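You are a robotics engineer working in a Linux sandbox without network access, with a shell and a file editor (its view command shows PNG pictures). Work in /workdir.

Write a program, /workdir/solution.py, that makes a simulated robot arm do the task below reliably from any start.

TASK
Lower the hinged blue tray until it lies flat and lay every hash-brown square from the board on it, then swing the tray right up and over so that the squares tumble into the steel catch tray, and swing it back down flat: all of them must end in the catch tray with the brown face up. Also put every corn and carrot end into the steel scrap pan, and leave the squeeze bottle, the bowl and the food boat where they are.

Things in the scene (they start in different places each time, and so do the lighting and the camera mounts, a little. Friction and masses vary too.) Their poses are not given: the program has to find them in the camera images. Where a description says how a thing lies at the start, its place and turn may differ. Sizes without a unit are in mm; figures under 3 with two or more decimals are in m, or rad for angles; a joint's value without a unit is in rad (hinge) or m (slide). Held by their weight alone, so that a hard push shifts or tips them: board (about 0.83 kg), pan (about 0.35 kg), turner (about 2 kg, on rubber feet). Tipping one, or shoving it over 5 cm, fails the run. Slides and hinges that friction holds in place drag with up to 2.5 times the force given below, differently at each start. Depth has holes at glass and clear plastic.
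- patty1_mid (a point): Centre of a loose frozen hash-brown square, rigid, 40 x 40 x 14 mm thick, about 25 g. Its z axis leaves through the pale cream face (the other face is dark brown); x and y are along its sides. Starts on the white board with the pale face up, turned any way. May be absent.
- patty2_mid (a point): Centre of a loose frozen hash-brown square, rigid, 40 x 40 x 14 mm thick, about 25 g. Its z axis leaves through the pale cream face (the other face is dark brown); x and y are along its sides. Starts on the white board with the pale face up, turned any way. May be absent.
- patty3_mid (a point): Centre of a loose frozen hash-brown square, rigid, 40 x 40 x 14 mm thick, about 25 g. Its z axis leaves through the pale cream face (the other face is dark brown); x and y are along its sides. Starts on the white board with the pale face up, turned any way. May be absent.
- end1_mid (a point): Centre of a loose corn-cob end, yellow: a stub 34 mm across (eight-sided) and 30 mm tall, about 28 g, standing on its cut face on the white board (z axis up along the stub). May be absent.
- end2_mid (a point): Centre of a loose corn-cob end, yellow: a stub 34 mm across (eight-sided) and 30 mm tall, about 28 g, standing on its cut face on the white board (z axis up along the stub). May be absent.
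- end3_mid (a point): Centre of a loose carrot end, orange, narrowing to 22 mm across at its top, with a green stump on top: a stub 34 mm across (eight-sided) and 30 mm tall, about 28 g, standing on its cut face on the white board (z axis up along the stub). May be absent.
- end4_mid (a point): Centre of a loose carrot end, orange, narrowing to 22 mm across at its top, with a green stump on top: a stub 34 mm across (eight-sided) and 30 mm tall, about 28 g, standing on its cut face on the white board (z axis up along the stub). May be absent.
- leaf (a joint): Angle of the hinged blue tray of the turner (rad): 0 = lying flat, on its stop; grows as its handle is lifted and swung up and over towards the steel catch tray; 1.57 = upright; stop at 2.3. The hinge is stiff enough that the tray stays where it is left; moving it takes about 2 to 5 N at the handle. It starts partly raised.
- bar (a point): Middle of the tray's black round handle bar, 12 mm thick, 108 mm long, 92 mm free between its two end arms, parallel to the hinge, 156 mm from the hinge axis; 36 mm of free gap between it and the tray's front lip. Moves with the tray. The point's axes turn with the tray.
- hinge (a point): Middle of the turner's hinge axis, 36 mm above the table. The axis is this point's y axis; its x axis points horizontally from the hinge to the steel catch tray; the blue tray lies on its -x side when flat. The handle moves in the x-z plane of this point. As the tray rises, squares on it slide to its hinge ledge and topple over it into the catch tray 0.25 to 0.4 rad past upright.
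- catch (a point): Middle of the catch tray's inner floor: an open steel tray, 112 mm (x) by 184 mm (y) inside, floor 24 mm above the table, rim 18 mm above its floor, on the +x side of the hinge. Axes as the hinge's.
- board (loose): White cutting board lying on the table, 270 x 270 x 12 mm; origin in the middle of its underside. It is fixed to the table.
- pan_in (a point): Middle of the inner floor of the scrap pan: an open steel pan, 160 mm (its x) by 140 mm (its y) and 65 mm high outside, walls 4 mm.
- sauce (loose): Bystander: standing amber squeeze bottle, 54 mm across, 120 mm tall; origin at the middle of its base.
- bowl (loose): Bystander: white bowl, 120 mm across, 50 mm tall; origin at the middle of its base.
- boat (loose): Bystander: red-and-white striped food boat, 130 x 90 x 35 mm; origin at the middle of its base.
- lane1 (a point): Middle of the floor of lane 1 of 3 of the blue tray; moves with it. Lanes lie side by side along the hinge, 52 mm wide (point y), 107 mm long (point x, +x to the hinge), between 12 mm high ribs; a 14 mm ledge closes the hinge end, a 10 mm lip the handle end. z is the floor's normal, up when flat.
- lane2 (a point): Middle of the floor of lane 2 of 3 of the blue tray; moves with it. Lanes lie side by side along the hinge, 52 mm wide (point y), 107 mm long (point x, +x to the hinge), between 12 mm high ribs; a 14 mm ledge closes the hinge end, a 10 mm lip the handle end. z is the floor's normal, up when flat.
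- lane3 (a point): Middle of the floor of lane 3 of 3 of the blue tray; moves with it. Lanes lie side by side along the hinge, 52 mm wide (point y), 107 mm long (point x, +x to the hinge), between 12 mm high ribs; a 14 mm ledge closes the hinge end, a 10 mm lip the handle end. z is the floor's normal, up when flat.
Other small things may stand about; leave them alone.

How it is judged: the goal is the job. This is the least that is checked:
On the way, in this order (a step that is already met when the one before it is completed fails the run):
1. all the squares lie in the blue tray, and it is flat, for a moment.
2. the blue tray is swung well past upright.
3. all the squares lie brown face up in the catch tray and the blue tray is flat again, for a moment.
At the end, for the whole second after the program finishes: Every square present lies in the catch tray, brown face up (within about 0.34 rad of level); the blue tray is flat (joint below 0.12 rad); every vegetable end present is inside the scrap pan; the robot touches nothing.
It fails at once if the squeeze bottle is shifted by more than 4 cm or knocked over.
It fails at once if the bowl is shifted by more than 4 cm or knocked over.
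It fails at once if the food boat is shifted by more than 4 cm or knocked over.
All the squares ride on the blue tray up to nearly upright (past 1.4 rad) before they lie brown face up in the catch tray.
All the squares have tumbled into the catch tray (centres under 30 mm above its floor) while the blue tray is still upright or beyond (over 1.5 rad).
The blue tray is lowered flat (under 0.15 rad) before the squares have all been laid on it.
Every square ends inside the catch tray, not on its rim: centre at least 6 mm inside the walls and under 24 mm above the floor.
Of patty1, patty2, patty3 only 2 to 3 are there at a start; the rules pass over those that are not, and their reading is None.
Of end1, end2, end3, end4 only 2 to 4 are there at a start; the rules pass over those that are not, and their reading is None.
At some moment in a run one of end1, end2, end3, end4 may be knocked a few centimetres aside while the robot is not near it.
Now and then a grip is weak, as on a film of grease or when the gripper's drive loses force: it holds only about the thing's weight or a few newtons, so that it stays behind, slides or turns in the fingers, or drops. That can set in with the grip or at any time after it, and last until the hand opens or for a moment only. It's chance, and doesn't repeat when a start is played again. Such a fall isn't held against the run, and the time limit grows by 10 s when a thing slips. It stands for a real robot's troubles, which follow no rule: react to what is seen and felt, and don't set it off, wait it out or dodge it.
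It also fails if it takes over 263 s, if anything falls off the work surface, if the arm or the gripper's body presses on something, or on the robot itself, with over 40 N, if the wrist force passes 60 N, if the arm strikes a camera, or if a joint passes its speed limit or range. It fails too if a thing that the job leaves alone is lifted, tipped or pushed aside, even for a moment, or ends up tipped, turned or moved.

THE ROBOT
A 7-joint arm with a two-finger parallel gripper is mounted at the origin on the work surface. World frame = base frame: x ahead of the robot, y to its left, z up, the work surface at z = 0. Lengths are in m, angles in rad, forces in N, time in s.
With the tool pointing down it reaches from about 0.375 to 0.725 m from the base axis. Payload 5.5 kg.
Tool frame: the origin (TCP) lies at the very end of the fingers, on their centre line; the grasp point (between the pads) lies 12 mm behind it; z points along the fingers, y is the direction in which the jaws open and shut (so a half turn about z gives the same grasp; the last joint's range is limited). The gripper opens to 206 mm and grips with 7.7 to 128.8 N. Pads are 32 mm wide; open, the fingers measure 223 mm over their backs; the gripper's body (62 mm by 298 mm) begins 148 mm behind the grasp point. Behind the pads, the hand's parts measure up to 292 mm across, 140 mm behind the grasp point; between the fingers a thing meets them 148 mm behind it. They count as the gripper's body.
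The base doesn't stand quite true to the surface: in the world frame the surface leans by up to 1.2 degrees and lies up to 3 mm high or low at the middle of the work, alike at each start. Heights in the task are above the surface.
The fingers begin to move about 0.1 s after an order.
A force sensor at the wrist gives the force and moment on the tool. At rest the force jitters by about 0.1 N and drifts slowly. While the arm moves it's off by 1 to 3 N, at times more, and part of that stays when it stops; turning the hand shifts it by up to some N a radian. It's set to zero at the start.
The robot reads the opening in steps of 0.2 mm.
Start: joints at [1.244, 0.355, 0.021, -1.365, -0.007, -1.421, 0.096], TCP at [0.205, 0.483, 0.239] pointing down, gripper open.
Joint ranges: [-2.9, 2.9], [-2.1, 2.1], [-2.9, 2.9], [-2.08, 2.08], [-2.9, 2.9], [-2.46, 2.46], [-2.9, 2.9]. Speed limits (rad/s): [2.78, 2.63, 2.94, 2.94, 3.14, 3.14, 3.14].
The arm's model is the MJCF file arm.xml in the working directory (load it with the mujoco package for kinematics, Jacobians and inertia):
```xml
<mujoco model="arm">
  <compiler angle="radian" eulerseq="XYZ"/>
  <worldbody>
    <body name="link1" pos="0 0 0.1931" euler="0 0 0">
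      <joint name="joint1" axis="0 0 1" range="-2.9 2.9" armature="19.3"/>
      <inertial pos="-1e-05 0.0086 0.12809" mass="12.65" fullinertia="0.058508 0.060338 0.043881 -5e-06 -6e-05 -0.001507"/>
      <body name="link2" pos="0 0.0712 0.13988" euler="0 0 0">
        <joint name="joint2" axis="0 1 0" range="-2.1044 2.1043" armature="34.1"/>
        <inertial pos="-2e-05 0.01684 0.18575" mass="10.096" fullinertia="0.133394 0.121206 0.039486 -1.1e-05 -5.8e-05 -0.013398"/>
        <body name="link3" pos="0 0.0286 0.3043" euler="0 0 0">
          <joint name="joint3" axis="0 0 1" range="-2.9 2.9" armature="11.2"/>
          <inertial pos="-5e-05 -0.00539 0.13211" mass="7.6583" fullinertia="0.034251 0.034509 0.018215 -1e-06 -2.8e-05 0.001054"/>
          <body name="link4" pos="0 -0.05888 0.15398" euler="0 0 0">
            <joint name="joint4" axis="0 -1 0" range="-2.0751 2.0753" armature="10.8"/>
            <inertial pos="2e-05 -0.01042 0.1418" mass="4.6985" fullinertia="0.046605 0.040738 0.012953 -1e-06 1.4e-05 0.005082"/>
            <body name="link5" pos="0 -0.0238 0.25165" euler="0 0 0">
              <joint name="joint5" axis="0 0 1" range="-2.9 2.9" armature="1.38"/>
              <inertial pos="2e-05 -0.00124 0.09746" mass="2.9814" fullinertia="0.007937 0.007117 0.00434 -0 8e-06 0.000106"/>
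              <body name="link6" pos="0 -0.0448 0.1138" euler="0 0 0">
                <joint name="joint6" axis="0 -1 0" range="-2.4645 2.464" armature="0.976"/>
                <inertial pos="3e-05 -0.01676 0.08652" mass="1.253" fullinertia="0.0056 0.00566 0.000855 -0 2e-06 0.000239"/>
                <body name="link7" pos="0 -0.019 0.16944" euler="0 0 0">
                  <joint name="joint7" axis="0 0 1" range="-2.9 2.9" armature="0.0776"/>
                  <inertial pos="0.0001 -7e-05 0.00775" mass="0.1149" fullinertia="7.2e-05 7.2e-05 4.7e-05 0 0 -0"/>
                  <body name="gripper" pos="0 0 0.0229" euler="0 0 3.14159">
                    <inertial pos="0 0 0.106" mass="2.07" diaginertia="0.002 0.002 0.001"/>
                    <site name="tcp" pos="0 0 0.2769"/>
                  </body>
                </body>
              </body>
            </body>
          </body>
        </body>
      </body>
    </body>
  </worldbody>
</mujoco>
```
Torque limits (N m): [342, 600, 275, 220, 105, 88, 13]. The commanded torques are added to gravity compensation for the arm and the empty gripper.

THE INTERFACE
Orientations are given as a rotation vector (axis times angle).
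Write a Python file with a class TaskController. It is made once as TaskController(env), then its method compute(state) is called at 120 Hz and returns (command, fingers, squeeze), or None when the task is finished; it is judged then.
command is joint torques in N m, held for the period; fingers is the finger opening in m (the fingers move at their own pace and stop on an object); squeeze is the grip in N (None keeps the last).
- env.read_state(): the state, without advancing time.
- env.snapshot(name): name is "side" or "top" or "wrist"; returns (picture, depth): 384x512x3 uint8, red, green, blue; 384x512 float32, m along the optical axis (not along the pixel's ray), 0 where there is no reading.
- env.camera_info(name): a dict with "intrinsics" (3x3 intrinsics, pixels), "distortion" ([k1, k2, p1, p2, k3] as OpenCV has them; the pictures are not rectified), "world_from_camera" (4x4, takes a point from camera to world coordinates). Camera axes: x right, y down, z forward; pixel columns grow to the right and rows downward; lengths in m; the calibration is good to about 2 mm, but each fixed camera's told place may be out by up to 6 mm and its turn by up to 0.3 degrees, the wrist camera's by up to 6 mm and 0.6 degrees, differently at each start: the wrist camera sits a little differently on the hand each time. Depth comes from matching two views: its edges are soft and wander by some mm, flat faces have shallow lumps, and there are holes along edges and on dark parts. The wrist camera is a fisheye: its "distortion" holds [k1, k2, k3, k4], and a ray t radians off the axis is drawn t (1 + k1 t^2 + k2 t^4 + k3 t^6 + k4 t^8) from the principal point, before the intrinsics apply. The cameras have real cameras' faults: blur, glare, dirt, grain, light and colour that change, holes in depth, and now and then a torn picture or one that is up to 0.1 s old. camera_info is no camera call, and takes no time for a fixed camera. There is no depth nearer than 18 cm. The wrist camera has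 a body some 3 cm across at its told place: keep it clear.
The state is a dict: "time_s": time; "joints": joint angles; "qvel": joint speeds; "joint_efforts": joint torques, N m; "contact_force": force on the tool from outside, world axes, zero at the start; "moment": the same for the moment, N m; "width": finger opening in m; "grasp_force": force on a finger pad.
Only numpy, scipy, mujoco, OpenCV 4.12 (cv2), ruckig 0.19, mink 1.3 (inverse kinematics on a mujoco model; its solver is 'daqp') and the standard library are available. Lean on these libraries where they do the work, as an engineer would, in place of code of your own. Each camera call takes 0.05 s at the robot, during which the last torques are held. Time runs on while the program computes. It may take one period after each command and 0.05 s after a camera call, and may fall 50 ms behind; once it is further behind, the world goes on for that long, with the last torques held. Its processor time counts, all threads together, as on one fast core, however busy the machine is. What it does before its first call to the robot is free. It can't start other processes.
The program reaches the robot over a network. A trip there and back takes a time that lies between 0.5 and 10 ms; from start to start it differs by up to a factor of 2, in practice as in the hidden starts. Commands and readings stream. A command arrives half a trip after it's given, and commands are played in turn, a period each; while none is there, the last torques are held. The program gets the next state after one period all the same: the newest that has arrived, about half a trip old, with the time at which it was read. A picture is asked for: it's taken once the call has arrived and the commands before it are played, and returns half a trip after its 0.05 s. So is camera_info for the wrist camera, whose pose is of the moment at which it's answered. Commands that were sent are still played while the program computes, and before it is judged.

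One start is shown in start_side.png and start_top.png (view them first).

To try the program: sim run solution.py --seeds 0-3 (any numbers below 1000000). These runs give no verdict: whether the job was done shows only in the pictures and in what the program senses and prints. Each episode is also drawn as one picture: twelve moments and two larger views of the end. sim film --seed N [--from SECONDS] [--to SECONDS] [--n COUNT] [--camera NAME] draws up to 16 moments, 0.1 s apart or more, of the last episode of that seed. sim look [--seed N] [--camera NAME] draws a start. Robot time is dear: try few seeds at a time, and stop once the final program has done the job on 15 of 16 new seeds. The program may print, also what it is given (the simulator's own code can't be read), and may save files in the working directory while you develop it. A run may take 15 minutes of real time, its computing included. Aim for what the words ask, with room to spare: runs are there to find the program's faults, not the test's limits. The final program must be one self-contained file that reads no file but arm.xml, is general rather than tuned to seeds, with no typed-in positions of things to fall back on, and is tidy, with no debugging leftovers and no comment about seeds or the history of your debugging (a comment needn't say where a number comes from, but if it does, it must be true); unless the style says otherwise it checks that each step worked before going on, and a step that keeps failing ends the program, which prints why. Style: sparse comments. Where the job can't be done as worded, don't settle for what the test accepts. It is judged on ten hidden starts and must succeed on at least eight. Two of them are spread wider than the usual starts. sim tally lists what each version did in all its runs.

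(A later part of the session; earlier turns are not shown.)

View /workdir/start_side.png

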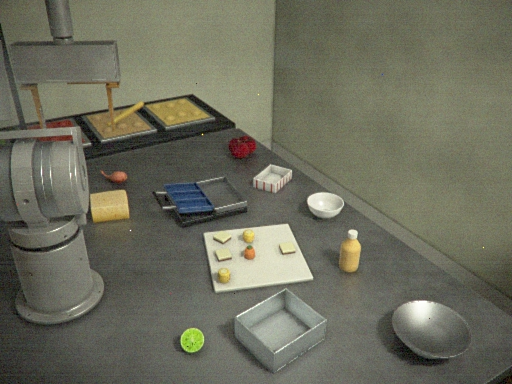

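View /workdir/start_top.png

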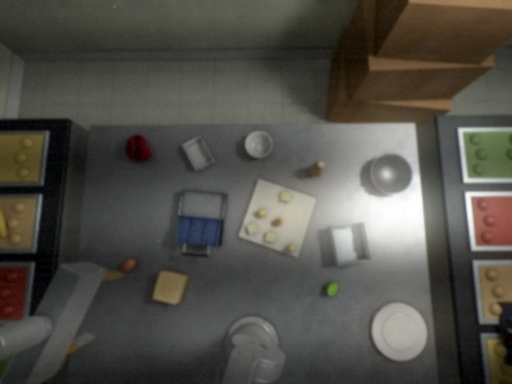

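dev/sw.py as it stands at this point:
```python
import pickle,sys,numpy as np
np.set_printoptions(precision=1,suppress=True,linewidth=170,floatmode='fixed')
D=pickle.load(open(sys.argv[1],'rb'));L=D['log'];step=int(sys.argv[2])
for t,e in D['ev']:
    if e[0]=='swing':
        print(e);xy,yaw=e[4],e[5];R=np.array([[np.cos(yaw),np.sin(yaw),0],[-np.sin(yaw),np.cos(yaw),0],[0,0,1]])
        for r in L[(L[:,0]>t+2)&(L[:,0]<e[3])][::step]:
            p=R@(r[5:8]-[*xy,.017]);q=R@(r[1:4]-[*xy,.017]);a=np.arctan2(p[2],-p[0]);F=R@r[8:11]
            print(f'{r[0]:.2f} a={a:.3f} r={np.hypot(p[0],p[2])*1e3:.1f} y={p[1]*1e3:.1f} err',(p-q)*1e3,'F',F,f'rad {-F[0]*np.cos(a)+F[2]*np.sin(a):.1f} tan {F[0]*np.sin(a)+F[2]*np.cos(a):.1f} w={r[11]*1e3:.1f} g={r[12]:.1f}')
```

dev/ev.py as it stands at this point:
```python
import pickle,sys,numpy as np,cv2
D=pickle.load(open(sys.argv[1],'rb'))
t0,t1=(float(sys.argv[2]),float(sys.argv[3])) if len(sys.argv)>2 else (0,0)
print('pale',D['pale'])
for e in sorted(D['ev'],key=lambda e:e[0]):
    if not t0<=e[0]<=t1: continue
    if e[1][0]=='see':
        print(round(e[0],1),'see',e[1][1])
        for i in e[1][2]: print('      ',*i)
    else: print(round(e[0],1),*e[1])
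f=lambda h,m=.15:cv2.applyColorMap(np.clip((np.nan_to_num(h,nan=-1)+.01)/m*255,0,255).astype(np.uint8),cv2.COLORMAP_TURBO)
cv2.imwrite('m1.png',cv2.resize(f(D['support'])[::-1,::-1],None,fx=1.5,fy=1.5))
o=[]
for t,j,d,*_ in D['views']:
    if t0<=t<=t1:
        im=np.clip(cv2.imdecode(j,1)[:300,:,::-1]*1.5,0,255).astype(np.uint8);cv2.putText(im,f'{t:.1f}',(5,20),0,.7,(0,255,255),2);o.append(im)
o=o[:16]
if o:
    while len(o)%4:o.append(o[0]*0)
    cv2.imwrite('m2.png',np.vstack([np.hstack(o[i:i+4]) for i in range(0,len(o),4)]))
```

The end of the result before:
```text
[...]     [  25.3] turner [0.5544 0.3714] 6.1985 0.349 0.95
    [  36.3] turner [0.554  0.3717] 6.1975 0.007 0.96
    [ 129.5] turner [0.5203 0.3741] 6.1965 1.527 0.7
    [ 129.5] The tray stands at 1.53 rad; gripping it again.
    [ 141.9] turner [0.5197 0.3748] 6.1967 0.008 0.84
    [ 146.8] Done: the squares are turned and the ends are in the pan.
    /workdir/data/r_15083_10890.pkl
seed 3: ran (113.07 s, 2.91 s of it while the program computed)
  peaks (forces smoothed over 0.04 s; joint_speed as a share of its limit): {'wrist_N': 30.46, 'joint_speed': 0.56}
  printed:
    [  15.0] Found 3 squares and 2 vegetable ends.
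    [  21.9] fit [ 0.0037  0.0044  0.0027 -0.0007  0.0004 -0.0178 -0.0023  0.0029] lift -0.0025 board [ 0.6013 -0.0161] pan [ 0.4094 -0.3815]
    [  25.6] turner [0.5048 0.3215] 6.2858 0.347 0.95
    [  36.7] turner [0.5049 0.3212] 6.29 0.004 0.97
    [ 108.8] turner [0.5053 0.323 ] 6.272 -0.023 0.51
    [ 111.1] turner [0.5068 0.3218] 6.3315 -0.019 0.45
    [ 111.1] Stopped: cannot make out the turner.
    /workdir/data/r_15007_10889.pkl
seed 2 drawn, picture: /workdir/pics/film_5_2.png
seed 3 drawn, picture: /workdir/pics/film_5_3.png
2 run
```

```bash
cd /workdir; python dev/sw.py data/r_15083* 24 | sed -n '24,90p'; python dev/sw.py data/r_15007* 24 | sed -n '26,120p';  python dev/ev.py data/r_15007* 88 112
```

View /workdir/pics/film_5_3.png

View /workdir/m2.png

View /workdir/m1.png

```text
31.70 a=0.048 r=156.2 y=0.4 err [-0.0  0.0  0.2] F [ 1.9 -1.9  3.5] rad -1.8 tan 3.5 w=11.5 g=28.0
31.90 a=0.036 r=156.2 y=0.4 err [-0.1  0.0  0.1] F [ 1.3 -1.5  3.4] rad -1.2 tan 3.4 w=11.5 g=28.0
32.10 a=0.024 r=156.2 y=0.4 err [-0.1  0.1  0.1] F [ 1.3 -1.7  2.8] rad -1.2 tan 2.8 w=11.5 g=28.0
32.30 a=0.012 r=156.2 y=0.4 err [-0.1  0.0  0.1] F [ 0.5 -0.7  2.9] rad -0.5 tan 2.9 w=11.5 g=28.0
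32.50 a=0.000 r=156.2 y=0.4 err [-0.1  0.0  0.1] F [ 1.0 -1.7  2.7] rad -1.0 tan 2.7 w=11.5 g=28.0
32.70 a=-0.002 r=156.3 y=0.4 err [-0.0 -0.0 -0.0] F [-0.5  0.2  0.3] rad 0.5 tan 0.3 w=17.1 g=0.0
('swing', True, True, 126.9417, array([0.6, 0.4]), np.float64(6.197457847884994))
116.72 a=0.163 r=158.6 y=0.4 err [-0.5  0.4  0.2] F [ 0.5  0.1 -0.0] rad -0.5 tan 0.1 w=34.0 g=0.0
116.92 a=0.136 r=157.9 y=0.3 err [-0.4  0.3  0.3] F [ 0.2  0.2 -0.2] rad -0.2 tan -0.2 w=34.0 g=0.0
117.12 a=0.109 r=157.2 y=0.3 err [-0.3  0.3  0.3] F [ 0.3 -0.1  0.0] rad -0.3 tan 0.0 w=34.0 g=0.0
117.33 a=0.081 r=156.8 y=0.3 err [-0.3  0.3  0.3] F [ 0.1 -0.1  0.1] rad -0.1 tan 0.2 w=34.0 g=0.0
117.53 a=0.053 r=156.5 y=0.3 err [-0.3  0.3  0.3] F [-0.2  0.8 -0.2] rad 0.2 tan -0.2 w=34.0 g=0.0
117.72 a=0.025 r=156.4 y=0.3 err [-0.3  0.3  0.3] F [ 0.1 -0.4  0.3] rad -0.1 tan 0.3 w=34.0 g=0.0
117.92 a=0.008 r=156.4 y=0.4 err [-0.4  0.4  0.1] F [-0.2 -0.1 -0.0] rad 0.2 tan -0.0 w=34.0 g=0.0
118.12 a=0.008 r=156.3 y=0.4 err [-0.3  0.4  0.1] F [-0.1  0.3  0.2] rad 0.1 tan 0.2 w=34.0 g=0.0
118.33 a=0.008 r=156.3 y=0.4 err [-0.3  0.4  0.1] F [ 3.0 -0.1  0.1] rad -3.0 tan 0.1 w=11.5 g=28.0
118.53 a=0.008 r=156.2 y=0.3 err [-0.3  0.2 -0.0] F [0.1 2.9 0.2] rad -0.1 tan 0.2 w=11.5 g=28.0
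118.72 a=0.019 r=156.2 y=0.4 err [-0.2  0.2 -2.0] F [-2.4  1.0 -5.3] rad 2.3 tan -5.3 w=11.5 g=28.0
118.92 a=0.083 r=156.3 y=0.3 err [-0.3  0.1 -2.1] F [-4.0  2.0 -5.3] rad 3.6 tan -5.6 w=11.5 g=28.0
119.12 a=0.185 r=156.3 y=-0.0 err [-0.3 -0.3 -2.0] F [-3.7  2.2 -5.6] rad 2.6 tan -6.2 w=11.5 g=28.0
119.33 a=0.296 r=156.6 y=-0.1 err [-0.6 -0.5 -1.7] F [-4.7  1.5 -3.8] rad 3.4 tan -5.1 w=11.5 g=28.0
119.53 a=0.406 r=156.9 y=-0.2 err [-1.0 -0.6 -1.5] F [-6.5  1.0 -4.4] rad 4.2 tan -6.6 w=11.5 g=28.0
119.72 a=0.517 r=157.2 y=-0.2 err [-1.1 -0.6 -1.3] F [-8.3  0.4 -1.1] rad 6.7 tan -5.0 w=11.5 g=28.0
119.92 a=0.626 r=157.1 y=-0.1 err [-1.3 -0.5 -1.3] F [-8.5  0.4 -1.0] rad 6.4 tan -5.8 w=11.5 g=28.0
120.12 a=0.741 r=157.5 y=0.0 err [-1.2 -0.4 -0.3] F [-8.9 -1.0  1.6] rad 7.7 tan -4.9 w=11.5 g=28.0
120.33 a=0.850 r=157.4 y=0.3 err [-1.3 -0.1 -0.4] F [-9.7 -0.6  2.9] rad 8.6 tan -5.4 w=11.5 g=28.0
120.53 a=0.958 r=157.4 y=0.4 err [-1.5 -0.0 -0.4] F [-10.7   0.9   4.1] rad 9.6 tan -6.4 w=11.5 g=28.0
120.72 a=1.068 r=157.5 y=0.3 err [-1.6 -0.1 -0.3] F [-12.6   1.7  11.8] rad 16.4 tan -5.4 w=11.5 g=28.0
120.92 a=1.177 r=158.9 y=0.3 err [-1.8 -0.1 -0.1] F [-13.3   1.4  16.0] rad 19.9 tan -6.1 w=11.5 g=28.0
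121.12 a=1.290 r=159.8 y=0.5 err [-1.3  0.1  0.0] F [-11.7  -1.5  21.3] rad 23.7 tan -5.3 w=11.5 g=28.0
121.33 a=1.401 r=160.4 y=0.5 err [-1.0  0.2  0.0] F [-7.5 -2.7 11.3] rad 12.4 tan -5.5 w=11.5 g=28.0
121.53 a=1.506 r=160.7 y=0.6 err [-0.5  0.5  0.1] F [-7.2 -2.6 17.8] rad 18.3 tan -6.0 w=11.5 g=28.0
121.72 a=1.574 r=161.0 y=0.6 err [-0.1  0.6  0.2] F [-4.7 -1.8 16.8] rad 16.8 tan -4.7 w=11.5 g=28.0
121.92 a=1.601 r=161.1 y=0.6 err [0.2 0.6 0.1] F [-4.3 -1.8 17.6] rad 17.5 tan -4.8 w=11.5 g=28.0
122.12 a=1.601 r=161.1 y=0.6 err [-0.1  0.8  0.1] F [-5.0 -2.1 10.5] rad 10.3 tan -5.3 w=11.5 g=28.0
122.33 a=1.629 r=161.1 y=0.5 err [-0.3  0.7  0.0] F [-4.9  1.5 16.5] rad 16.2 tan -5.9 w=11.5 g=28.0
122.53 a=1.691 r=161.3 y=0.5 err [-0.5  0.7  0.2] F [-2.6  2.0 18.1] rad 17.6 tan -4.8 w=11.5 g=28.0
122.72 a=1.761 r=161.5 y=0.5 err [-0.6  0.6  0.2] F [-1.8  2.1 15.1] rad 14.4 tan -4.6 w=11.5 g=28.0
122.92 a=1.831 r=161.6 y=0.5 err [-0.6  0.6  0.3] F [-0.5  2.0 13.7] rad 13.1 tan -4.0 w=11.5 g=28.0
123.12 a=1.900 r=161.7 y=0.5 err [-0.7  0.5  0.3] F [ 0.3  1.5 14.9] rad 14.2 tan -4.5 w=11.5 g=28.0
123.33 a=1.970 r=161.9 y=0.5 err [-0.6  0.5  0.4] F [ 1.2  2.0 14.5] rad 13.8 tan -4.5 w=11.5 g=28.0
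123.53 a=2.040 r=162.0 y=0.5 err [-0.7  0.4  0.4] F [ 1.6  2.5 13.3] rad 12.6 tan -4.6 w=11.5 g=28.0
123.72 a=2.110 r=162.1 y=0.5 err [-0.5  0.2  0.4] F [ 3.9  3.3 11.6] rad 11.9 tan -2.6 w=11.5 g=28.0
123.92 a=2.159 r=162.2 y=0.5 err [-0.1  0.1  0.1] F [ 3.8  2.1 11.0] rad 11.3 tan -3.0 w=11.5 g=28.0
124.12 a=2.170 r=162.2 y=0.6 err [-0.0  0.3 -0.0] F [ 2.8 -0.6  9.7] rad 9.6 tan -3.2 w=11.5 g=28.0
124.33 a=2.170 r=162.2 y=0.6 err [-0.0  0.2 -0.0] F [ 2.7 -0.6  9.6] rad 9.5 tan -3.2 w=11.5 g=28.0
124.53 a=2.170 r=162.2 y=0.6 err [-0.0  0.2 -0.0] F [ 2.8 -0.7  9.6] rad 9.5 tan -3.1 w=11.5 g=28.0
124.72 a=2.170 r=162.2 y=0.6 err [-0.0  0.2 -0.0] F [ 2.6 -0.6  9.5] rad 9.3 tan -3.2 w=11.5 g=28.0
124.92 a=2.166 r=162.2 y=0.3 err [ 0.8 -0.2 -0.7] F [6.7 9.0 6.6] rad 9.2 tan 1.9 w=11.5 g=28.0
125.12 a=2.123 r=161.9 y=0.4 err [ 1.2 -1.0 -1.3] F [7.3 3.8 1.7] rad 5.3 tan 5.4 w=11.5 g=28.0
125.33 a=2.035 r=161.7 y=0.4 err [ 1.1 -1.1 -1.3] F [7.1 1.1 0.3] rad 3.4 tan 6.2 w=11.5 g=28.0
125.53 a=1.923 r=161.6 y=0.4 err [ 0.9 -1.1 -1.2] F [ 2.9  0.2 -3.2] rad -2.0 tan 3.9 w=11.5 g=28.0
125.72 a=1.811 r=161.4 y=0.3 err [ 0.7 -1.1 -1.1] F [  3.3   2.3 -10.5] rad -9.4 tan 5.7 w=11.5 g=28.0
125.92 a=1.701 r=161.2 y=0.3 err [ 0.7 -1.2 -1.1] F [  1.6  -0.7 -17.5] rad -17.2 tan 3.8 w=11.5 g=28.0
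126.12 a=1.592 r=161.3 y=0.5 err [ 0.9 -0.9 -0.6] F [  0.6  -1.5 -18.2] rad -18.2 tan 1.0 w=11.5 g=28.0
126.33 a=1.484 r=161.5 y=0.9 err [ 1.4 -0.6 -0.1] F [  1.9  -2.0 -19.4] rad -19.5 tan 0.2 w=11.5 g=28.0
126.53 a=1.385 r=162.6 y=1.2 err [ 2.8 -0.1  1.7] F [ 6.9 -3.3 15.4] rad 13.8 tan 9.7 w=11.5 g=28.0
126.72 a=1.318 r=164.7 y=0.7 err [-1.9 -0.4  0.4] F [-1.0  1.0 -7.9] rad -7.4 tan -3.0 w=11.5 g=20.0
126.92 a=1.332 r=164.6 y=2.1 err [0.4 1.0 0.8] F [-0.2  0.2 -0.2] rad -0.2 tan -0.2 w=32.8 g=0.0
('swing', False, False, 138.4, array([0.5, 0.4]), np.float64(6.196466582274867))
131.51 a=1.535 r=183.1 y=-0.1 err [ 0.3 -0.1  0.6] F [ 0.1  0.4 -0.0] rad -0.0 tan 0.1 w=34.0 g=0.0
131.71 a=1.534 r=178.7 y=-0.2 err [ 0.2 -0.2  0.5] F [ 0.6 -0.0 -0.1] rad -0.2 tan 0.6 w=34.0 g=0.0
131.91 a=1.532 r=174.2 y=-0.2 err [ 0.1 -0.2  0.5] F [0.3 0.9 0.7] rad 0.7 tan 0.3 w=34.0 g=0.0
132.11 a=1.531 r=169.8 y=-0.1 err [ 0.1 -0.1  0.4] F [ 1.0  0.5 -0.4] rad -0.4 tan 1.0 w=34.0 g=0.0
132.31 a=1.530 r=165.4 y=-0.0 err [ 0.0 -0.0  0.4] F [ 0.0 -0.0  0.1] rad 0.1 tan 0.0 w=34.0 g=0.0
132.51 a=1.528 r=160.9 y=-0.0 err [-0.1 -0.0  0.4] F [ 0.0 -0.2 -0.4] rad -0.4 tan -0.0 w=34.0 g=0.0
132.71 a=1.526 r=156.6 y=0.1 err [-0.1  0.1  0.2] F [ 0.6  0.1 -0.2] rad -0.3 tan 0.6 w=34.0 g=0.0
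32.42 a=0.021 r=156.1 y=0.4 err [-0.1 -0.0  0.1] F [ 0.4 -0.9  3.9] rad -0.3 tan 3.9 w=11.5 g=28.0
32.62 a=0.009 r=156.1 y=0.4 err [-0.1 -0.0  0.1] F [ 1.4 -1.8  3.6] rad -1.4 tan 3.7 w=11.5 g=28.0
32.83 a=-0.002 r=156.1 y=0.3 err [-0.1 -0.0  0.1] F [ 0.6 -0.8  4.4] rad -0.6 tan 4.4 w=11.5 g=28.0
33.02 a=-0.005 r=156.2 y=0.3 err [-0.1 -0.1  0.0] F [0.1 0.3 0.4] rad -0.1 tan 0.4 w=18.6 g=0.0
('swing', True, True, 106.2417, array([0.5, 0.3]), np.float64(6.290032402882704))
96.01 a=0.161 r=158.6 y=0.5 err [-0.5  0.5  0.2] F [-0.5  0.3  0.0] rad 0.5 tan -0.1 w=34.0 g=0.0
96.21 a=0.133 r=157.9 y=0.4 err [-0.5  0.4  0.2] F [-0.2 -0.7  0.2] rad 0.3 tan 0.2 w=34.0 g=0.0
96.41 a=0.106 r=157.4 y=0.4 err [-0.5  0.4  0.3] F [-0.0  0.8  0.3] rad 0.0 tan 0.3 w=34.0 g=0.0
96.61 a=0.078 r=157.0 y=0.5 err [-0.5  0.5  0.3] F [ 0.1 -0.0 -0.1] rad -0.1 tan -0.1 w=34.0 g=0.0
96.81 a=0.050 r=156.7 y=0.5 err [-0.5  0.5  0.3] F [-0.0  0.2  0.1] rad 0.0 tan 0.1 w=34.0 g=0.0
97.01 a=0.022 r=156.7 y=0.6 err [-0.6  0.6  0.3] F [ 0.0  0.3 -0.0] rad -0.0 tan -0.0 w=34.0 g=0.0
97.21 a=0.004 r=156.6 y=0.6 err [-0.6  0.6  0.1] F [-0.2  0.3 -0.1] rad 0.2 tan -0.2 w=34.0 g=0.0
97.41 a=0.005 r=156.5 y=0.6 err [-0.5  0.6  0.1] F [ 0.0 -0.0  0.0] rad -0.0 tan 0.0 w=34.0 g=0.0
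97.61 a=0.005 r=156.3 y=0.5 err [-0.3  0.5  0.1] F [ 1.1  0.5 -0.9] rad -1.1 tan -0.9 w=11.5 g=28.0
97.81 a=0.005 r=156.4 y=0.5 err [-0.4  0.5 -0.0] F [ 0.4  0.7 -0.7] rad -0.4 tan -0.7 w=11.5 g=28.0
98.01 a=0.017 r=156.3 y=0.5 err [-0.4  0.5 -1.9] F [-0.8  1.3 -6.1] rad 0.7 tan -6.1 w=11.5 g=28.0
98.21 a=0.080 r=156.2 y=0.1 err [-0.4  0.1 -2.1] F [-1.9  1.4 -7.6] rad 1.3 tan -7.8 w=11.5 g=28.0
98.41 a=0.181 r=156.0 y=-0.5 err [-0.4 -0.6 -2.0] F [-3.2  1.8 -7.3] rad 1.8 tan -7.8 w=11.5 g=28.0
98.61 a=0.293 r=156.1 y=-0.8 err [-0.6 -0.8 -1.7] F [-5.5  2.0 -4.5] rad 3.9 tan -5.9 w=11.5 g=28.0
98.81 a=0.404 r=156.3 y=-0.8 err [-0.8 -0.9 -1.4] F [-6.2  0.3 -4.4] rad 3.9 tan -6.5 w=11.5 g=28.0
99.01 a=0.514 r=156.3 y=-0.8 err [-0.8 -0.9 -1.3] F [-8.2 -0.2 -4.2] rad 5.1 tan -7.7 w=11.5 g=28.0
99.21 a=0.624 r=156.1 y=-0.8 err [-0.9 -0.9 -1.3] F [-7.9 -0.5 -2.3] rad 5.1 tan -6.5 w=11.5 g=28.0
99.41 a=0.739 r=156.4 y=-0.6 err [-0.7 -0.7 -0.4] F [-8.3 -0.9 -1.2] rad 5.3 tan -6.4 w=11.5 g=28.0
99.61 a=0.848 r=156.6 y=-0.4 err [-1.0 -0.4 -0.3] F [-9.5 -0.5  0.2] rad 6.4 tan -6.9 w=11.5 g=28.0
99.81 a=0.957 r=156.5 y=-0.2 err [-1.1 -0.3 -0.4] F [-9.1 -0.6  2.1] rad 7.0 tan -6.3 w=11.5 g=28.0
100.01 a=1.065 r=156.5 y=-0.1 err [-1.4 -0.2 -0.4] F [-11.2  -0.3   5.7] rad 10.4 tan -7.0 w=11.5 g=28.0
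100.21 a=1.174 r=156.7 y=-0.2 err [-1.6 -0.3 -0.2] F [-13.1   0.2  12.1] rad 16.2 tan -7.4 w=11.5 g=28.0
100.41 a=1.284 r=157.9 y=-0.2 err [-1.7 -0.3  0.1] F [-14.0  -1.7  16.8] rad 20.1 tan -8.7 w=11.5 g=28.0
100.61 a=1.397 r=158.9 y=-0.2 err [-1.2 -0.1  0.1] F [-11.0  -2.7  18.4] rad 20.1 tan -7.6 w=11.5 g=28.0
100.81 a=1.504 r=159.8 y=-0.2 err [-0.5  0.2  0.2] F [-9.7 -2.4 20.7] rad 21.3 tan -8.3 w=11.5 g=28.0
101.01 a=1.574 r=160.4 y=-0.2 err [0.2 0.4 0.2] F [-6.5 -2.5 16.6] rad 16.5 tan -6.6 w=11.5 g=28.0
101.21 a=1.603 r=160.6 y=-0.2 err [0.7 0.5 0.2] F [-5.6 -2.6 14.1] rad 13.9 tan -6.1 w=11.5 g=28.0
101.41 a=1.604 r=160.6 y=-0.2 err [0.5 0.9 0.2] F [-6.1 -1.2 14.6] rad 14.3 tan -6.6 w=11.5 g=28.0
101.61 a=1.630 r=160.8 y=-0.4 err [0.1 0.6 0.2] F [-6.8  2.5 18.5] rad 18.0 tan -7.8 w=11.5 g=28.0
101.81 a=1.690 r=161.2 y=-0.4 err [-0.3  0.5  0.3] F [-4.4  2.3 18.1] rad 17.4 tan -6.5 w=11.5 g=28.0
102.01 a=1.759 r=161.7 y=-0.4 err [-0.3  0.4  0.3] F [-2.7  1.8 17.0] rad 16.2 tan -5.8 w=11.5 g=28.0
102.21 a=1.829 r=162.2 y=-0.4 err [-0.3  0.3  0.4] F [-1.2  1.7 16.7] rad 15.8 tan -5.5 w=11.5 g=28.0
102.41 a=1.899 r=162.6 y=-0.4 err [-0.4  0.3  0.3] F [-0.7  1.6 17.8] rad 16.6 tan -6.4 w=11.5 g=28.0
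102.61 a=1.968 r=163.1 y=-0.4 err [-0.5  0.3  0.3] F [ 1.5  0.7 17.0] rad 16.2 tan -5.2 w=11.5 g=28.0
102.81 a=2.038 r=163.5 y=-0.4 err [-0.5  0.3  0.4] F [ 1.4  0.7 15.2] rad 14.2 tan -5.6 w=11.5 g=28.0
103.01 a=2.108 r=163.9 y=-0.4 err [-0.5  0.3  0.4] F [ 1.9  1.2 15.2] rad 14.0 tan -6.2 w=11.5 g=28.0
103.21 a=2.159 r=164.2 y=-0.3 err [0.1 0.3 0.2] F [ 4.2 -0.9 14.3] rad 14.2 tan -4.4 w=11.5 g=28.0
103.41 a=2.172 r=164.3 y=-0.3 err [0.4 0.4 0.0] F [ 3.9 -1.3 14.6] rad 14.3 tan -5.0 w=11.5 g=28.0
103.61 a=2.172 r=164.3 y=-0.3 err [0.4 0.4 0.1] F [ 3.8 -1.2 14.7] rad 14.3 tan -5.1 w=11.5 g=28.0
103.81 a=2.172 r=164.3 y=-0.3 err [0.4 0.4 0.1] F [ 3.8 -1.2 14.7] rad 14.3 tan -5.2 w=11.5 g=28.0
104.01 a=2.172 r=164.3 y=-0.3 err [0.4 0.4 0.0] F [ 4.0 -1.2 14.6] rad 14.3 tan -5.0 w=11.5 g=28.0
104.21 a=2.169 r=164.2 y=-0.5 err [ 1.3  0.2 -0.6] F [10.1  5.0 10.7] rad 14.5 tan 2.3 w=11.5 g=28.0
104.41 a=2.125 r=163.8 y=-0.5 err [ 1.3 -0.6 -1.1] F [10.6  5.3  5.8] rad 10.6 tan 6.0 w=11.5 g=28.0
104.61 a=2.038 r=163.2 y=-0.4 err [ 1.0 -0.8 -1.3] F [7.6 2.0 1.2] rad 4.5 tan 6.2 w=11.5 g=28.0
104.81 a=1.924 r=162.7 y=-0.5 err [ 0.1 -1.0 -1.5] F [ 3.2  3.0 -8.6] rad -7.0 tan 6.0 w=11.5 g=28.0
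105.01 a=1.808 r=161.9 y=-0.8 err [-0.8 -1.5 -1.8] F [  1.3   0.8 -19.1] rad -18.3 tan 5.7 w=11.5 g=28.0
105.21 a=1.700 r=162.0 y=-0.4 err [-0.1 -1.1 -1.2] F [  1.5  -1.2 -18.0] rad -17.7 tan 3.8 w=11.5 g=28.0
105.41 a=1.594 r=162.0 y=0.1 err [ 0.6 -0.6 -0.5] F [  0.7   0.5 -18.3] rad -18.2 tan 1.1 w=11.5 g=28.0
105.61 a=1.488 r=161.8 y=0.6 err [ 1.3 -0.1  0.0] F [  0.4   0.5 -18.0] rad -17.9 tan -1.1 w=11.5 g=28.0
105.81 a=1.380 r=161.5 y=0.7 err [ 1.6 -0.0  0.4] F [  1.0  -1.0 -16.6] rad -16.5 tan -2.2 w=11.5 g=28.0
106.01 a=1.316 r=164.2 y=0.8 err [-1.2 -0.1  0.6] F [  1.5  -1.8 -15.0] rad -14.8 tan -2.4 w=11.5 g=20.0
106.21 a=1.327 r=163.9 y=1.8 err [0.6 0.9 0.8] F [-0.1  0.1  0.0] rad 0.0 tan -0.1 w=32.2 g=0.0
pale [108. 104.  87.]
94.0 see square
       [0.4553 0.2635] 0.06 0.036 0.0505 [123. 118.  99.] True False 439 [-0.05   -0.0574]
       [0.4545 0.3214] 0.01 0.036 0.0505 [125. 120. 101.] True False 435 [-0.0504  0.0005]
       [0.4542 0.3769] -0.01 0.036 0.0506 [132. 127. 106.] True False 429 [-0.0504  0.0561]
94.0 swing True True 106.2417 [0.50491579 0.32119535] 6.290032402882704
108.8 turner [0.50527673 0.32300072] 6.272 -0.023 0.51
111.1 turner [0.50681078 0.32182377] 6.3315 -0.019 0.45
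111.1 Stopped: cannot make out the turner.
```

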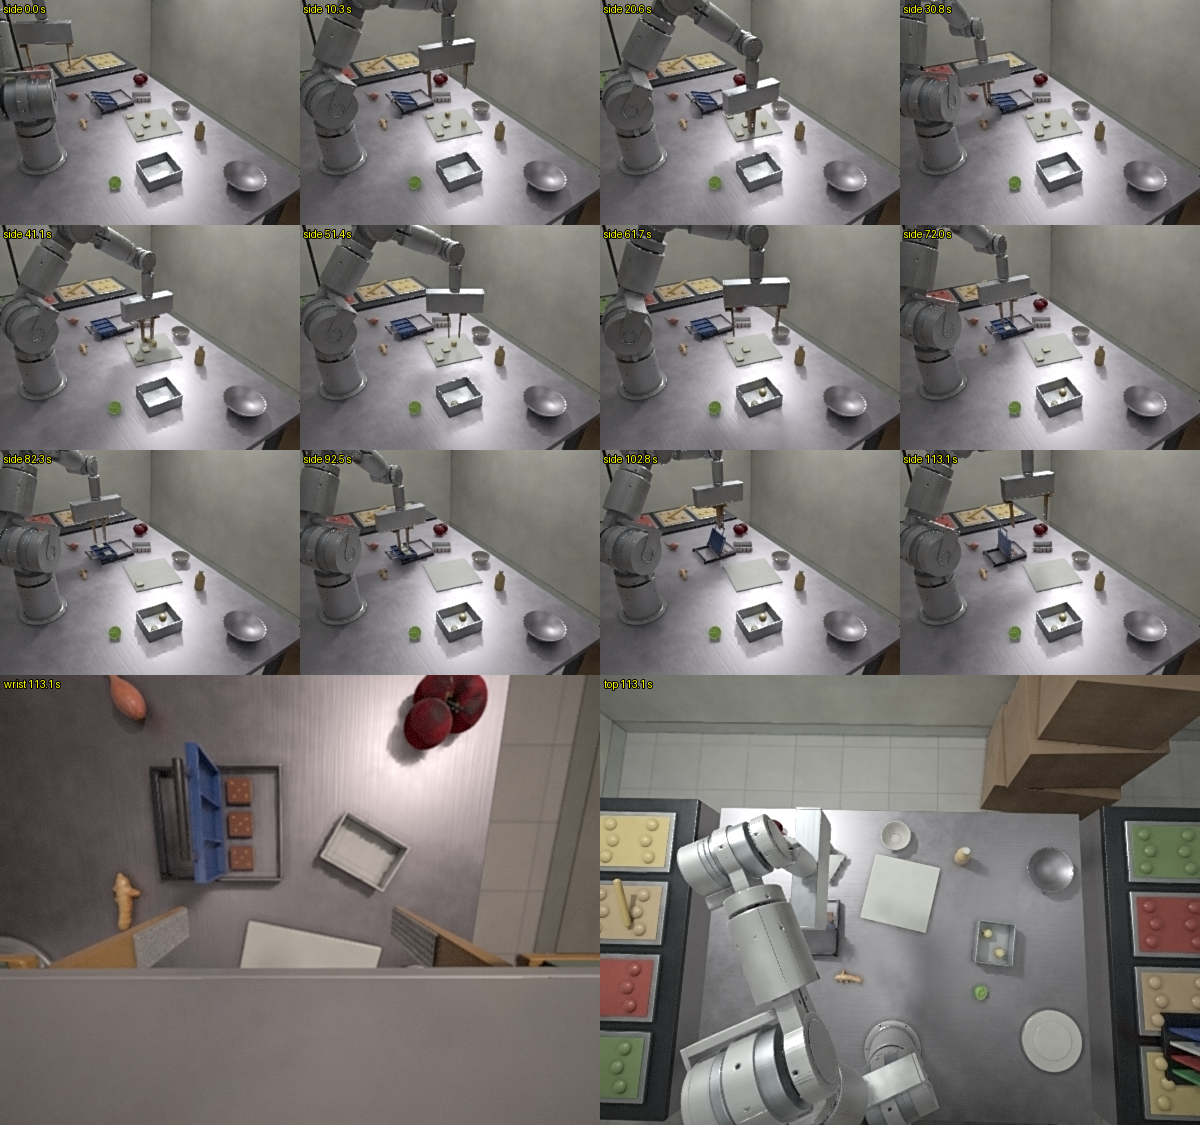

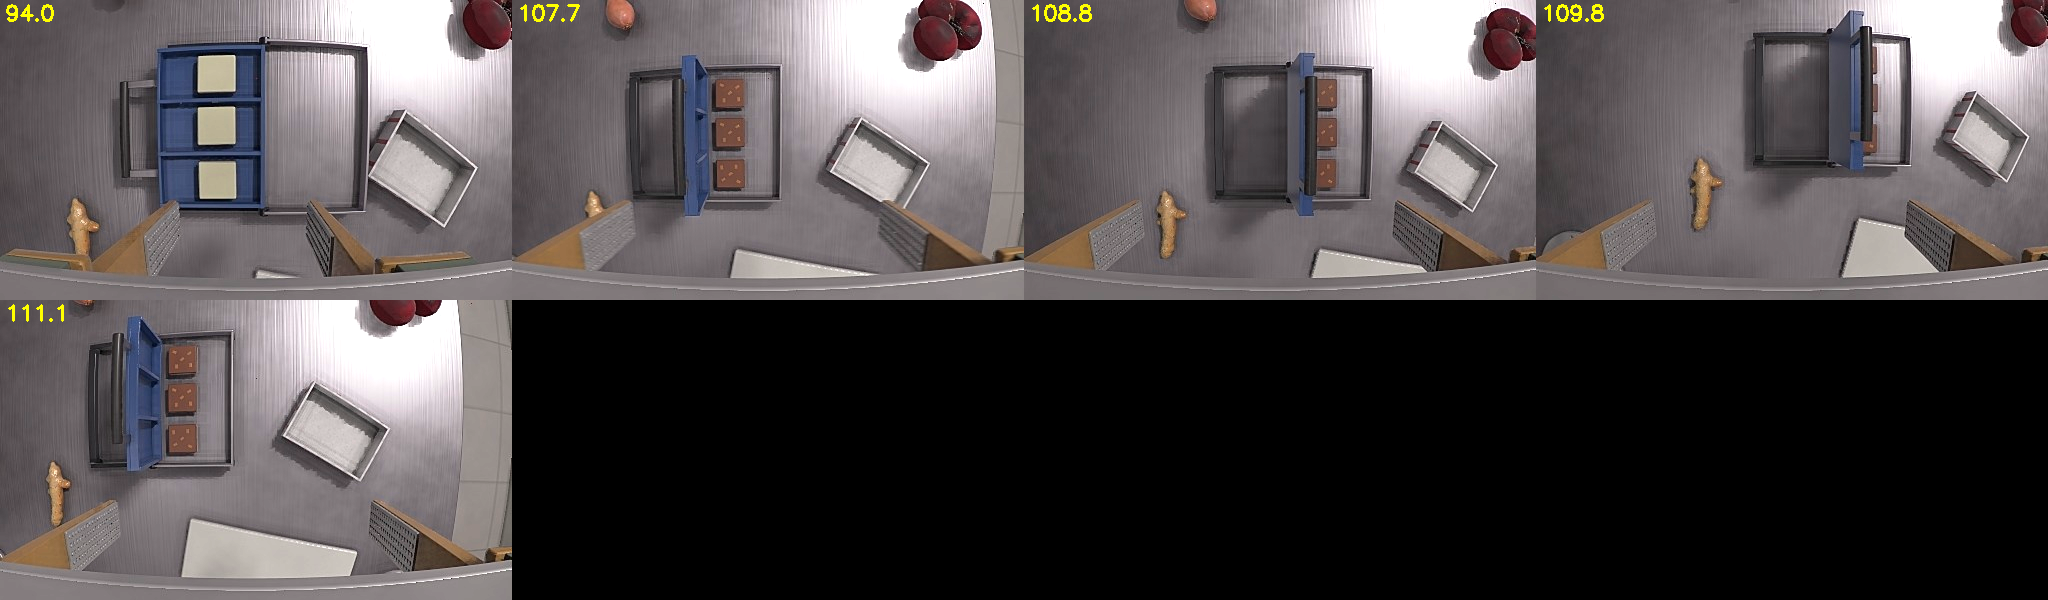

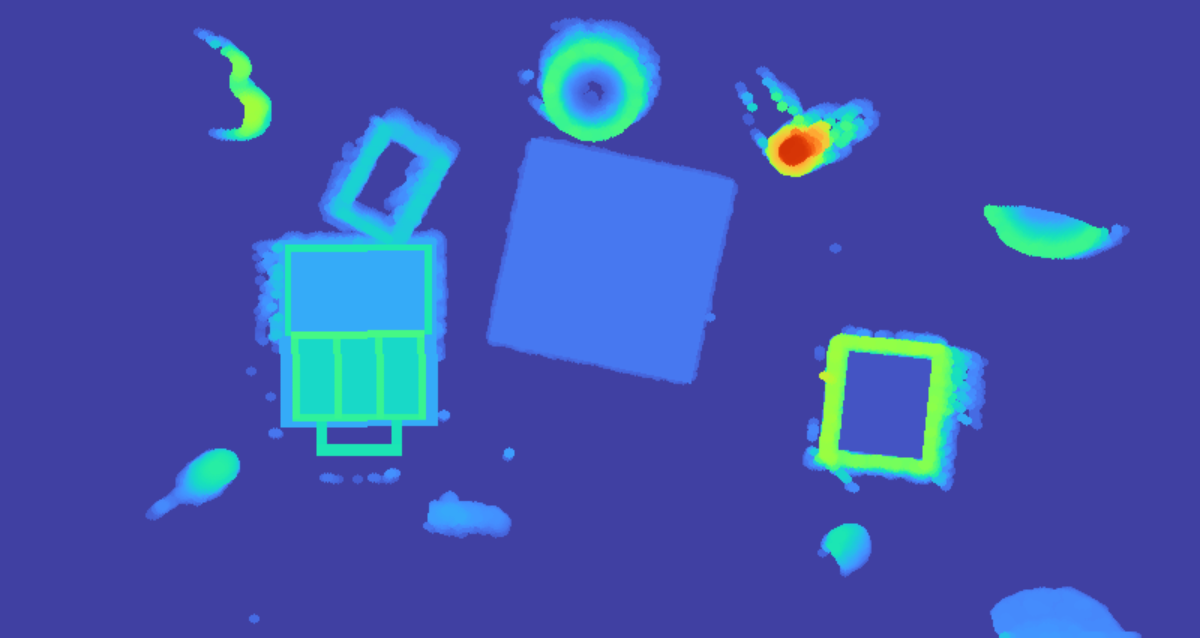

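```bash
cd /workdir; python dev/sw.py data/r_15083* 18 | tail -38;  python dev/sw.py data/first.pkl 6 | awk '$1>137.6 && $1<138.7'
```

```bash
cd /workdir; sim film --seed 2 --from 119 --to 127.5 --n 12 --camera wrist
```

```text
132.71 a=1.526 r=156.6 y=0.1 err [-0.1  0.1  0.2] F [ 0.6  0.1 -0.2] rad -0.3 tan 0.6 w=34.0 g=0.0
132.86 a=1.526 r=156.1 y=0.1 err [-0.1  0.1  0.1] F [0.1 0.1 0.2] rad 0.2 tan 0.1 w=34.0 g=0.0
133.01 a=1.526 r=156.1 y=0.1 err [-0.1  0.1  0.1] F [0.2 0.0 0.0] rad -0.0 tan 0.2 w=34.0 g=0.0
133.16 a=1.526 r=156.1 y=0.1 err [-0.1  0.1  0.1] F [ 0.2  0.1 -0.2] rad -0.2 tan 0.2 w=18.2 g=0.0
133.31 a=1.526 r=156.1 y=0.1 err [-0.1  0.1  0.1] F [ 0.3  0.6 -0.2] rad -0.2 tan 0.3 w=11.5 g=28.0
133.46 a=1.526 r=156.0 y=0.0 err [ 0.4 -0.0  0.0] F [-0.3  2.3 15.2] rad 15.2 tan 0.3 w=11.5 g=28.0
133.61 a=1.517 r=156.0 y=0.0 err [ 2.4 -0.2 -0.2] F [ 3.3  2.5 11.3] rad 11.1 tan 3.9 w=11.5 g=28.0
133.76 a=1.474 r=155.9 y=0.0 err [ 2.6 -0.2 -0.2] F [ 4.1  0.9 10.2] rad 9.8 tan 5.0 w=11.5 g=28.0
133.91 a=1.406 r=155.6 y=-0.0 err [ 2.5 -0.3 -0.3] F [4.9 2.2 1.8] rad 0.9 tan 5.1 w=11.5 g=28.0
134.06 a=1.321 r=155.7 y=-0.1 err [ 1.9 -0.4 -0.2] F [2.1 1.8 2.0] rad 1.5 tan 2.5 w=11.5 g=28.0
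134.21 a=1.237 r=156.0 y=-0.2 err [ 1.7 -0.5  0.2] F [3.4 1.2 1.1] rad -0.1 tan 3.6 w=11.5 g=28.0
134.36 a=1.154 r=156.1 y=-0.3 err [ 1.5 -0.6  0.4] F [3.6 0.8 1.2] rad -0.3 tan 3.8 w=11.5 g=28.0
134.51 a=1.071 r=156.2 y=-0.3 err [ 1.4 -0.6  0.6] F [ 3.2 -1.2  2.0] rad 0.2 tan 3.7 w=11.5 g=28.0
134.66 a=0.989 r=156.2 y=-0.3 err [ 1.3 -0.7  0.7] F [3.8 1.0 1.0] rad -1.2 tan 3.8 w=11.5 g=28.0
134.81 a=0.906 r=156.2 y=-0.3 err [ 1.3 -0.6  0.8] F [ 2.9 -0.2  2.7] rad 0.4 tan 3.9 w=11.5 g=28.0
134.96 a=0.824 r=156.3 y=-0.3 err [ 1.2 -0.6  1.0] F [ 2.8 -1.2  3.2] rad 0.5 tan 4.2 w=11.5 g=28.0
135.11 a=0.742 r=156.2 y=-0.2 err [ 1.1 -0.6  1.1] F [ 2.3 -1.1  2.0] rad -0.3 tan 3.0 w=11.5 g=28.0
135.26 a=0.659 r=156.2 y=-0.2 err [ 1.0 -0.5  1.1] F [ 1.8 -2.3  2.7] rad 0.2 tan 3.2 w=11.5 g=28.0
135.41 a=0.577 r=156.3 y=-0.2 err [ 1.0 -0.4  1.3] F [ 5.1 -2.9  1.6] rad -3.4 tan 4.1 w=11.5 g=28.0
135.56 a=0.499 r=156.4 y=-0.2 err [ 1.0 -0.2  2.0] F [ 3.7 -0.8  1.7] rad -2.4 tan 3.2 w=11.5 g=28.0
135.71 a=0.415 r=156.4 y=-0.1 err [ 0.8 -0.2  1.9] F [ 4.2 -1.7  1.4] rad -3.3 tan 3.0 w=11.5 g=28.0
135.86 a=0.331 r=156.4 y=-0.1 err [ 0.6 -0.1  1.7] F [ 2.2 -1.8  2.4] rad -1.3 tan 2.9 w=11.5 g=28.0
136.01 a=0.248 r=156.2 y=-0.1 err [ 0.5 -0.0  1.6] F [ 3.4 -2.4  2.2] rad -2.7 tan 3.0 w=11.5 g=28.0
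136.16 a=0.175 r=156.1 y=-0.1 err [0.3 0.0 1.2] F [ 2.2 -0.4  2.6] rad -1.7 tan 2.9 w=11.5 g=28.0
136.31 a=0.124 r=156.0 y=-0.0 err [0.3 0.1 0.7] F [ 1.8 -0.8  2.9] rad -1.4 tan 3.1 w=11.5 g=28.0
136.46 a=0.097 r=155.9 y=-0.1 err [ 0.3 -0.0  0.3] F [-0.1  1.1  1.8] rad 0.3 tan 1.8 w=11.5 g=28.0
136.61 a=0.092 r=155.9 y=-0.1 err [0.3 0.0 0.3] F [-1.4  1.2  2.9] rad 1.7 tan 2.7 w=11.5 g=28.0
136.76 a=0.091 r=155.9 y=-0.1 err [ 0.3 -0.0  0.6] F [-0.3  1.1  3.7] rad 0.6 tan 3.6 w=11.5 g=28.0
136.91 a=0.079 r=155.9 y=-0.1 err [0.3 0.0 0.2] F [1.9 0.6 2.4] rad -1.7 tan 2.5 w=11.5 g=28.0
137.06 a=0.070 r=155.9 y=-0.0 err [0.2 0.1 0.2] F [ 2.3 -0.9  3.0] rad -2.0 tan 3.1 w=11.5 g=28.0
137.21 a=0.061 r=155.9 y=-0.1 err [0.1 0.0 0.2] F [2.3 0.1 2.5] rad -2.1 tan 2.7 w=11.5 g=28.0
137.36 a=0.052 r=155.9 y=-0.1 err [0.2 0.0 0.1] F [1.1 0.8 3.0] rad -0.9 tan 3.1 w=11.5 g=28.0
137.51 a=0.043 r=155.9 y=-0.0 err [0.1 0.0 0.2] F [2.1 0.0 3.2] rad -1.9 tan 3.3 w=11.5 g=28.0
137.66 a=0.034 r=155.8 y=-0.0 err [0.0 0.0 0.2] F [2.7 0.0 2.8] rad -2.6 tan 2.9 w=11.5 g=28.0
137.81 a=0.025 r=155.8 y=-0.1 err [-0.1  0.0  0.2] F [2.4 0.1 2.9] rad -2.3 tan 2.9 w=11.5 g=28.0
137.96 a=0.016 r=155.8 y=-0.1 err [-0.2  0.0  0.2] F [ 2.6 -1.1  2.7] rad -2.6 tan 2.8 w=11.5 g=28.0
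138.11 a=0.007 r=155.9 y=-0.0 err [-0.0 -0.0 -0.1] F [10.9  3.1  2.8] rad -10.9 tan 2.8 w=11.5 g=19.9
138.26 a=0.007 r=156.3 y=0.1 err [-0.4  0.1 -0.1] F [-0.4  0.6  0.0] rad 0.4 tan 0.0 w=18.6 g=0.0
137.65 a=2.171 r=170.2 y=-1.2 err [ 0.1  0.8 -0.1] F [-4.8  0.2  3.2] rad -0.0 tan -5.8 w=11.3 g=35.0
137.70 a=2.171 r=170.3 y=-1.3 err [ 0.1  0.8 -0.1] F [-4.7  0.2  3.2] rad 0.0 tan -5.7 w=11.3 g=35.0
137.75 a=2.171 r=170.2 y=-1.3 err [ 0.1  0.8 -0.1] F [-4.7  0.1  3.2] rad -0.0 tan -5.6 w=11.3 g=35.0
137.80 a=2.171 r=170.2 y=-1.2 err [ 0.1  0.8 -0.1] F [-4.8  0.1  3.1] rad -0.1 tan -5.7 w=11.3 g=35.0
137.85 a=2.171 r=170.2 y=-1.3 err [ 0.1  0.8 -0.1] F [-4.9  1.1  3.1] rad -0.2 tan -5.8 w=11.3 g=35.0
137.90 a=2.171 r=170.2 y=-1.3 err [ 0.2  0.8 -0.2] F [-4.8  1.6  2.8] rad -0.4 tan -5.5 w=11.3 g=35.0
137.95 a=2.170 r=170.2 y=-1.3 err [ 0.5  0.7 -0.4] F [ 0.6  3.7 -0.0] rad 0.3 tan 0.5 w=11.3 g=35.0
138.00 a=2.168 r=170.3 y=-1.5 err [ 0.8  0.4 -0.5] F [ 0.6  7.7 -4.1] rad -3.0 tan 2.8 w=11.3 g=35.0
138.05 a=2.163 r=170.3 y=-1.7 err [ 1.2 -0.1 -0.7] F [ 1.9  7.6 -3.5] rad -1.9 tan 3.6 w=11.3 g=35.0
138.10 a=2.154 r=170.3 y=-1.8 err [ 1.4 -0.4 -0.8] F [ 2.1  6.6 -2.7] rad -1.1 tan 3.3 w=11.3 g=35.0
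138.15 a=2.143 r=170.3 y=-1.7 err [ 1.6 -0.6 -0.8] F [ 3.7  5.2 -3.3] rad -0.8 tan 4.9 w=11.3 g=35.0
138.20 a=2.129 r=170.4 y=-1.7 err [ 1.8 -0.7 -0.8] F [ 4.5  3.9 -3.8] rad -0.9 tan 5.8 w=11.3 g=35.0
138.25 a=2.112 r=170.4 y=-1.6 err [ 1.8 -0.7 -0.8] F [ 6.3  3.4 -1.4] rad 2.0 tan 6.1 w=11.3 g=35.0
138.30 a=2.092 r=170.4 y=-1.6 err [ 1.8 -0.7 -0.7] F [ 6.3  1.4 -1.1] rad 2.2 tan 6.1 w=11.3 g=35.0
138.35 a=2.071 r=170.6 y=-1.5 err [ 2.1 -0.6 -0.7] F [ 8.0 -1.7 -1.2] rad 2.8 tan 7.6 w=11.3 g=35.0
138.40 a=2.047 r=170.8 y=-1.5 err [ 2.3 -0.5 -0.7] F [ 9.5 -3.2  1.5] rad 5.7 tan 7.8 w=11.3 g=35.0
138.45 a=2.021 r=170.9 y=-1.4 err [ 2.4 -0.4 -0.6] F [ 9.5 -3.9  1.5] rad 5.5 tan 7.9 w=11.3 g=35.0
138.50 a=1.995 r=171.1 y=-1.4 err [ 2.5 -0.3 -0.5] F [ 8.5 -3.0  3.4] rad 6.6 tan 6.4 w=11.3 g=35.0
138.55 a=1.967 r=171.3 y=-1.4 err [ 2.5 -0.2 -0.5] F [ 8.8 -2.1  4.3] rad 7.4 tan 6.5 w=11.3 g=35.0
138.60 a=1.939 r=171.5 y=-1.4 err [ 2.4 -0.1 -0.4] F [ 8.3 -3.0  4.1] rad 6.8 tan 6.3 w=11.3 g=35.0
138.65 a=1.911 r=171.6 y=-1.4 err [ 2.4 -0.0 -0.3] F [ 8.5 -2.0  4.7] rad 7.2 tan 6.4 w=11.3 g=35.0
```

```text
picture: /workdir/pics/part_0_2.png
```

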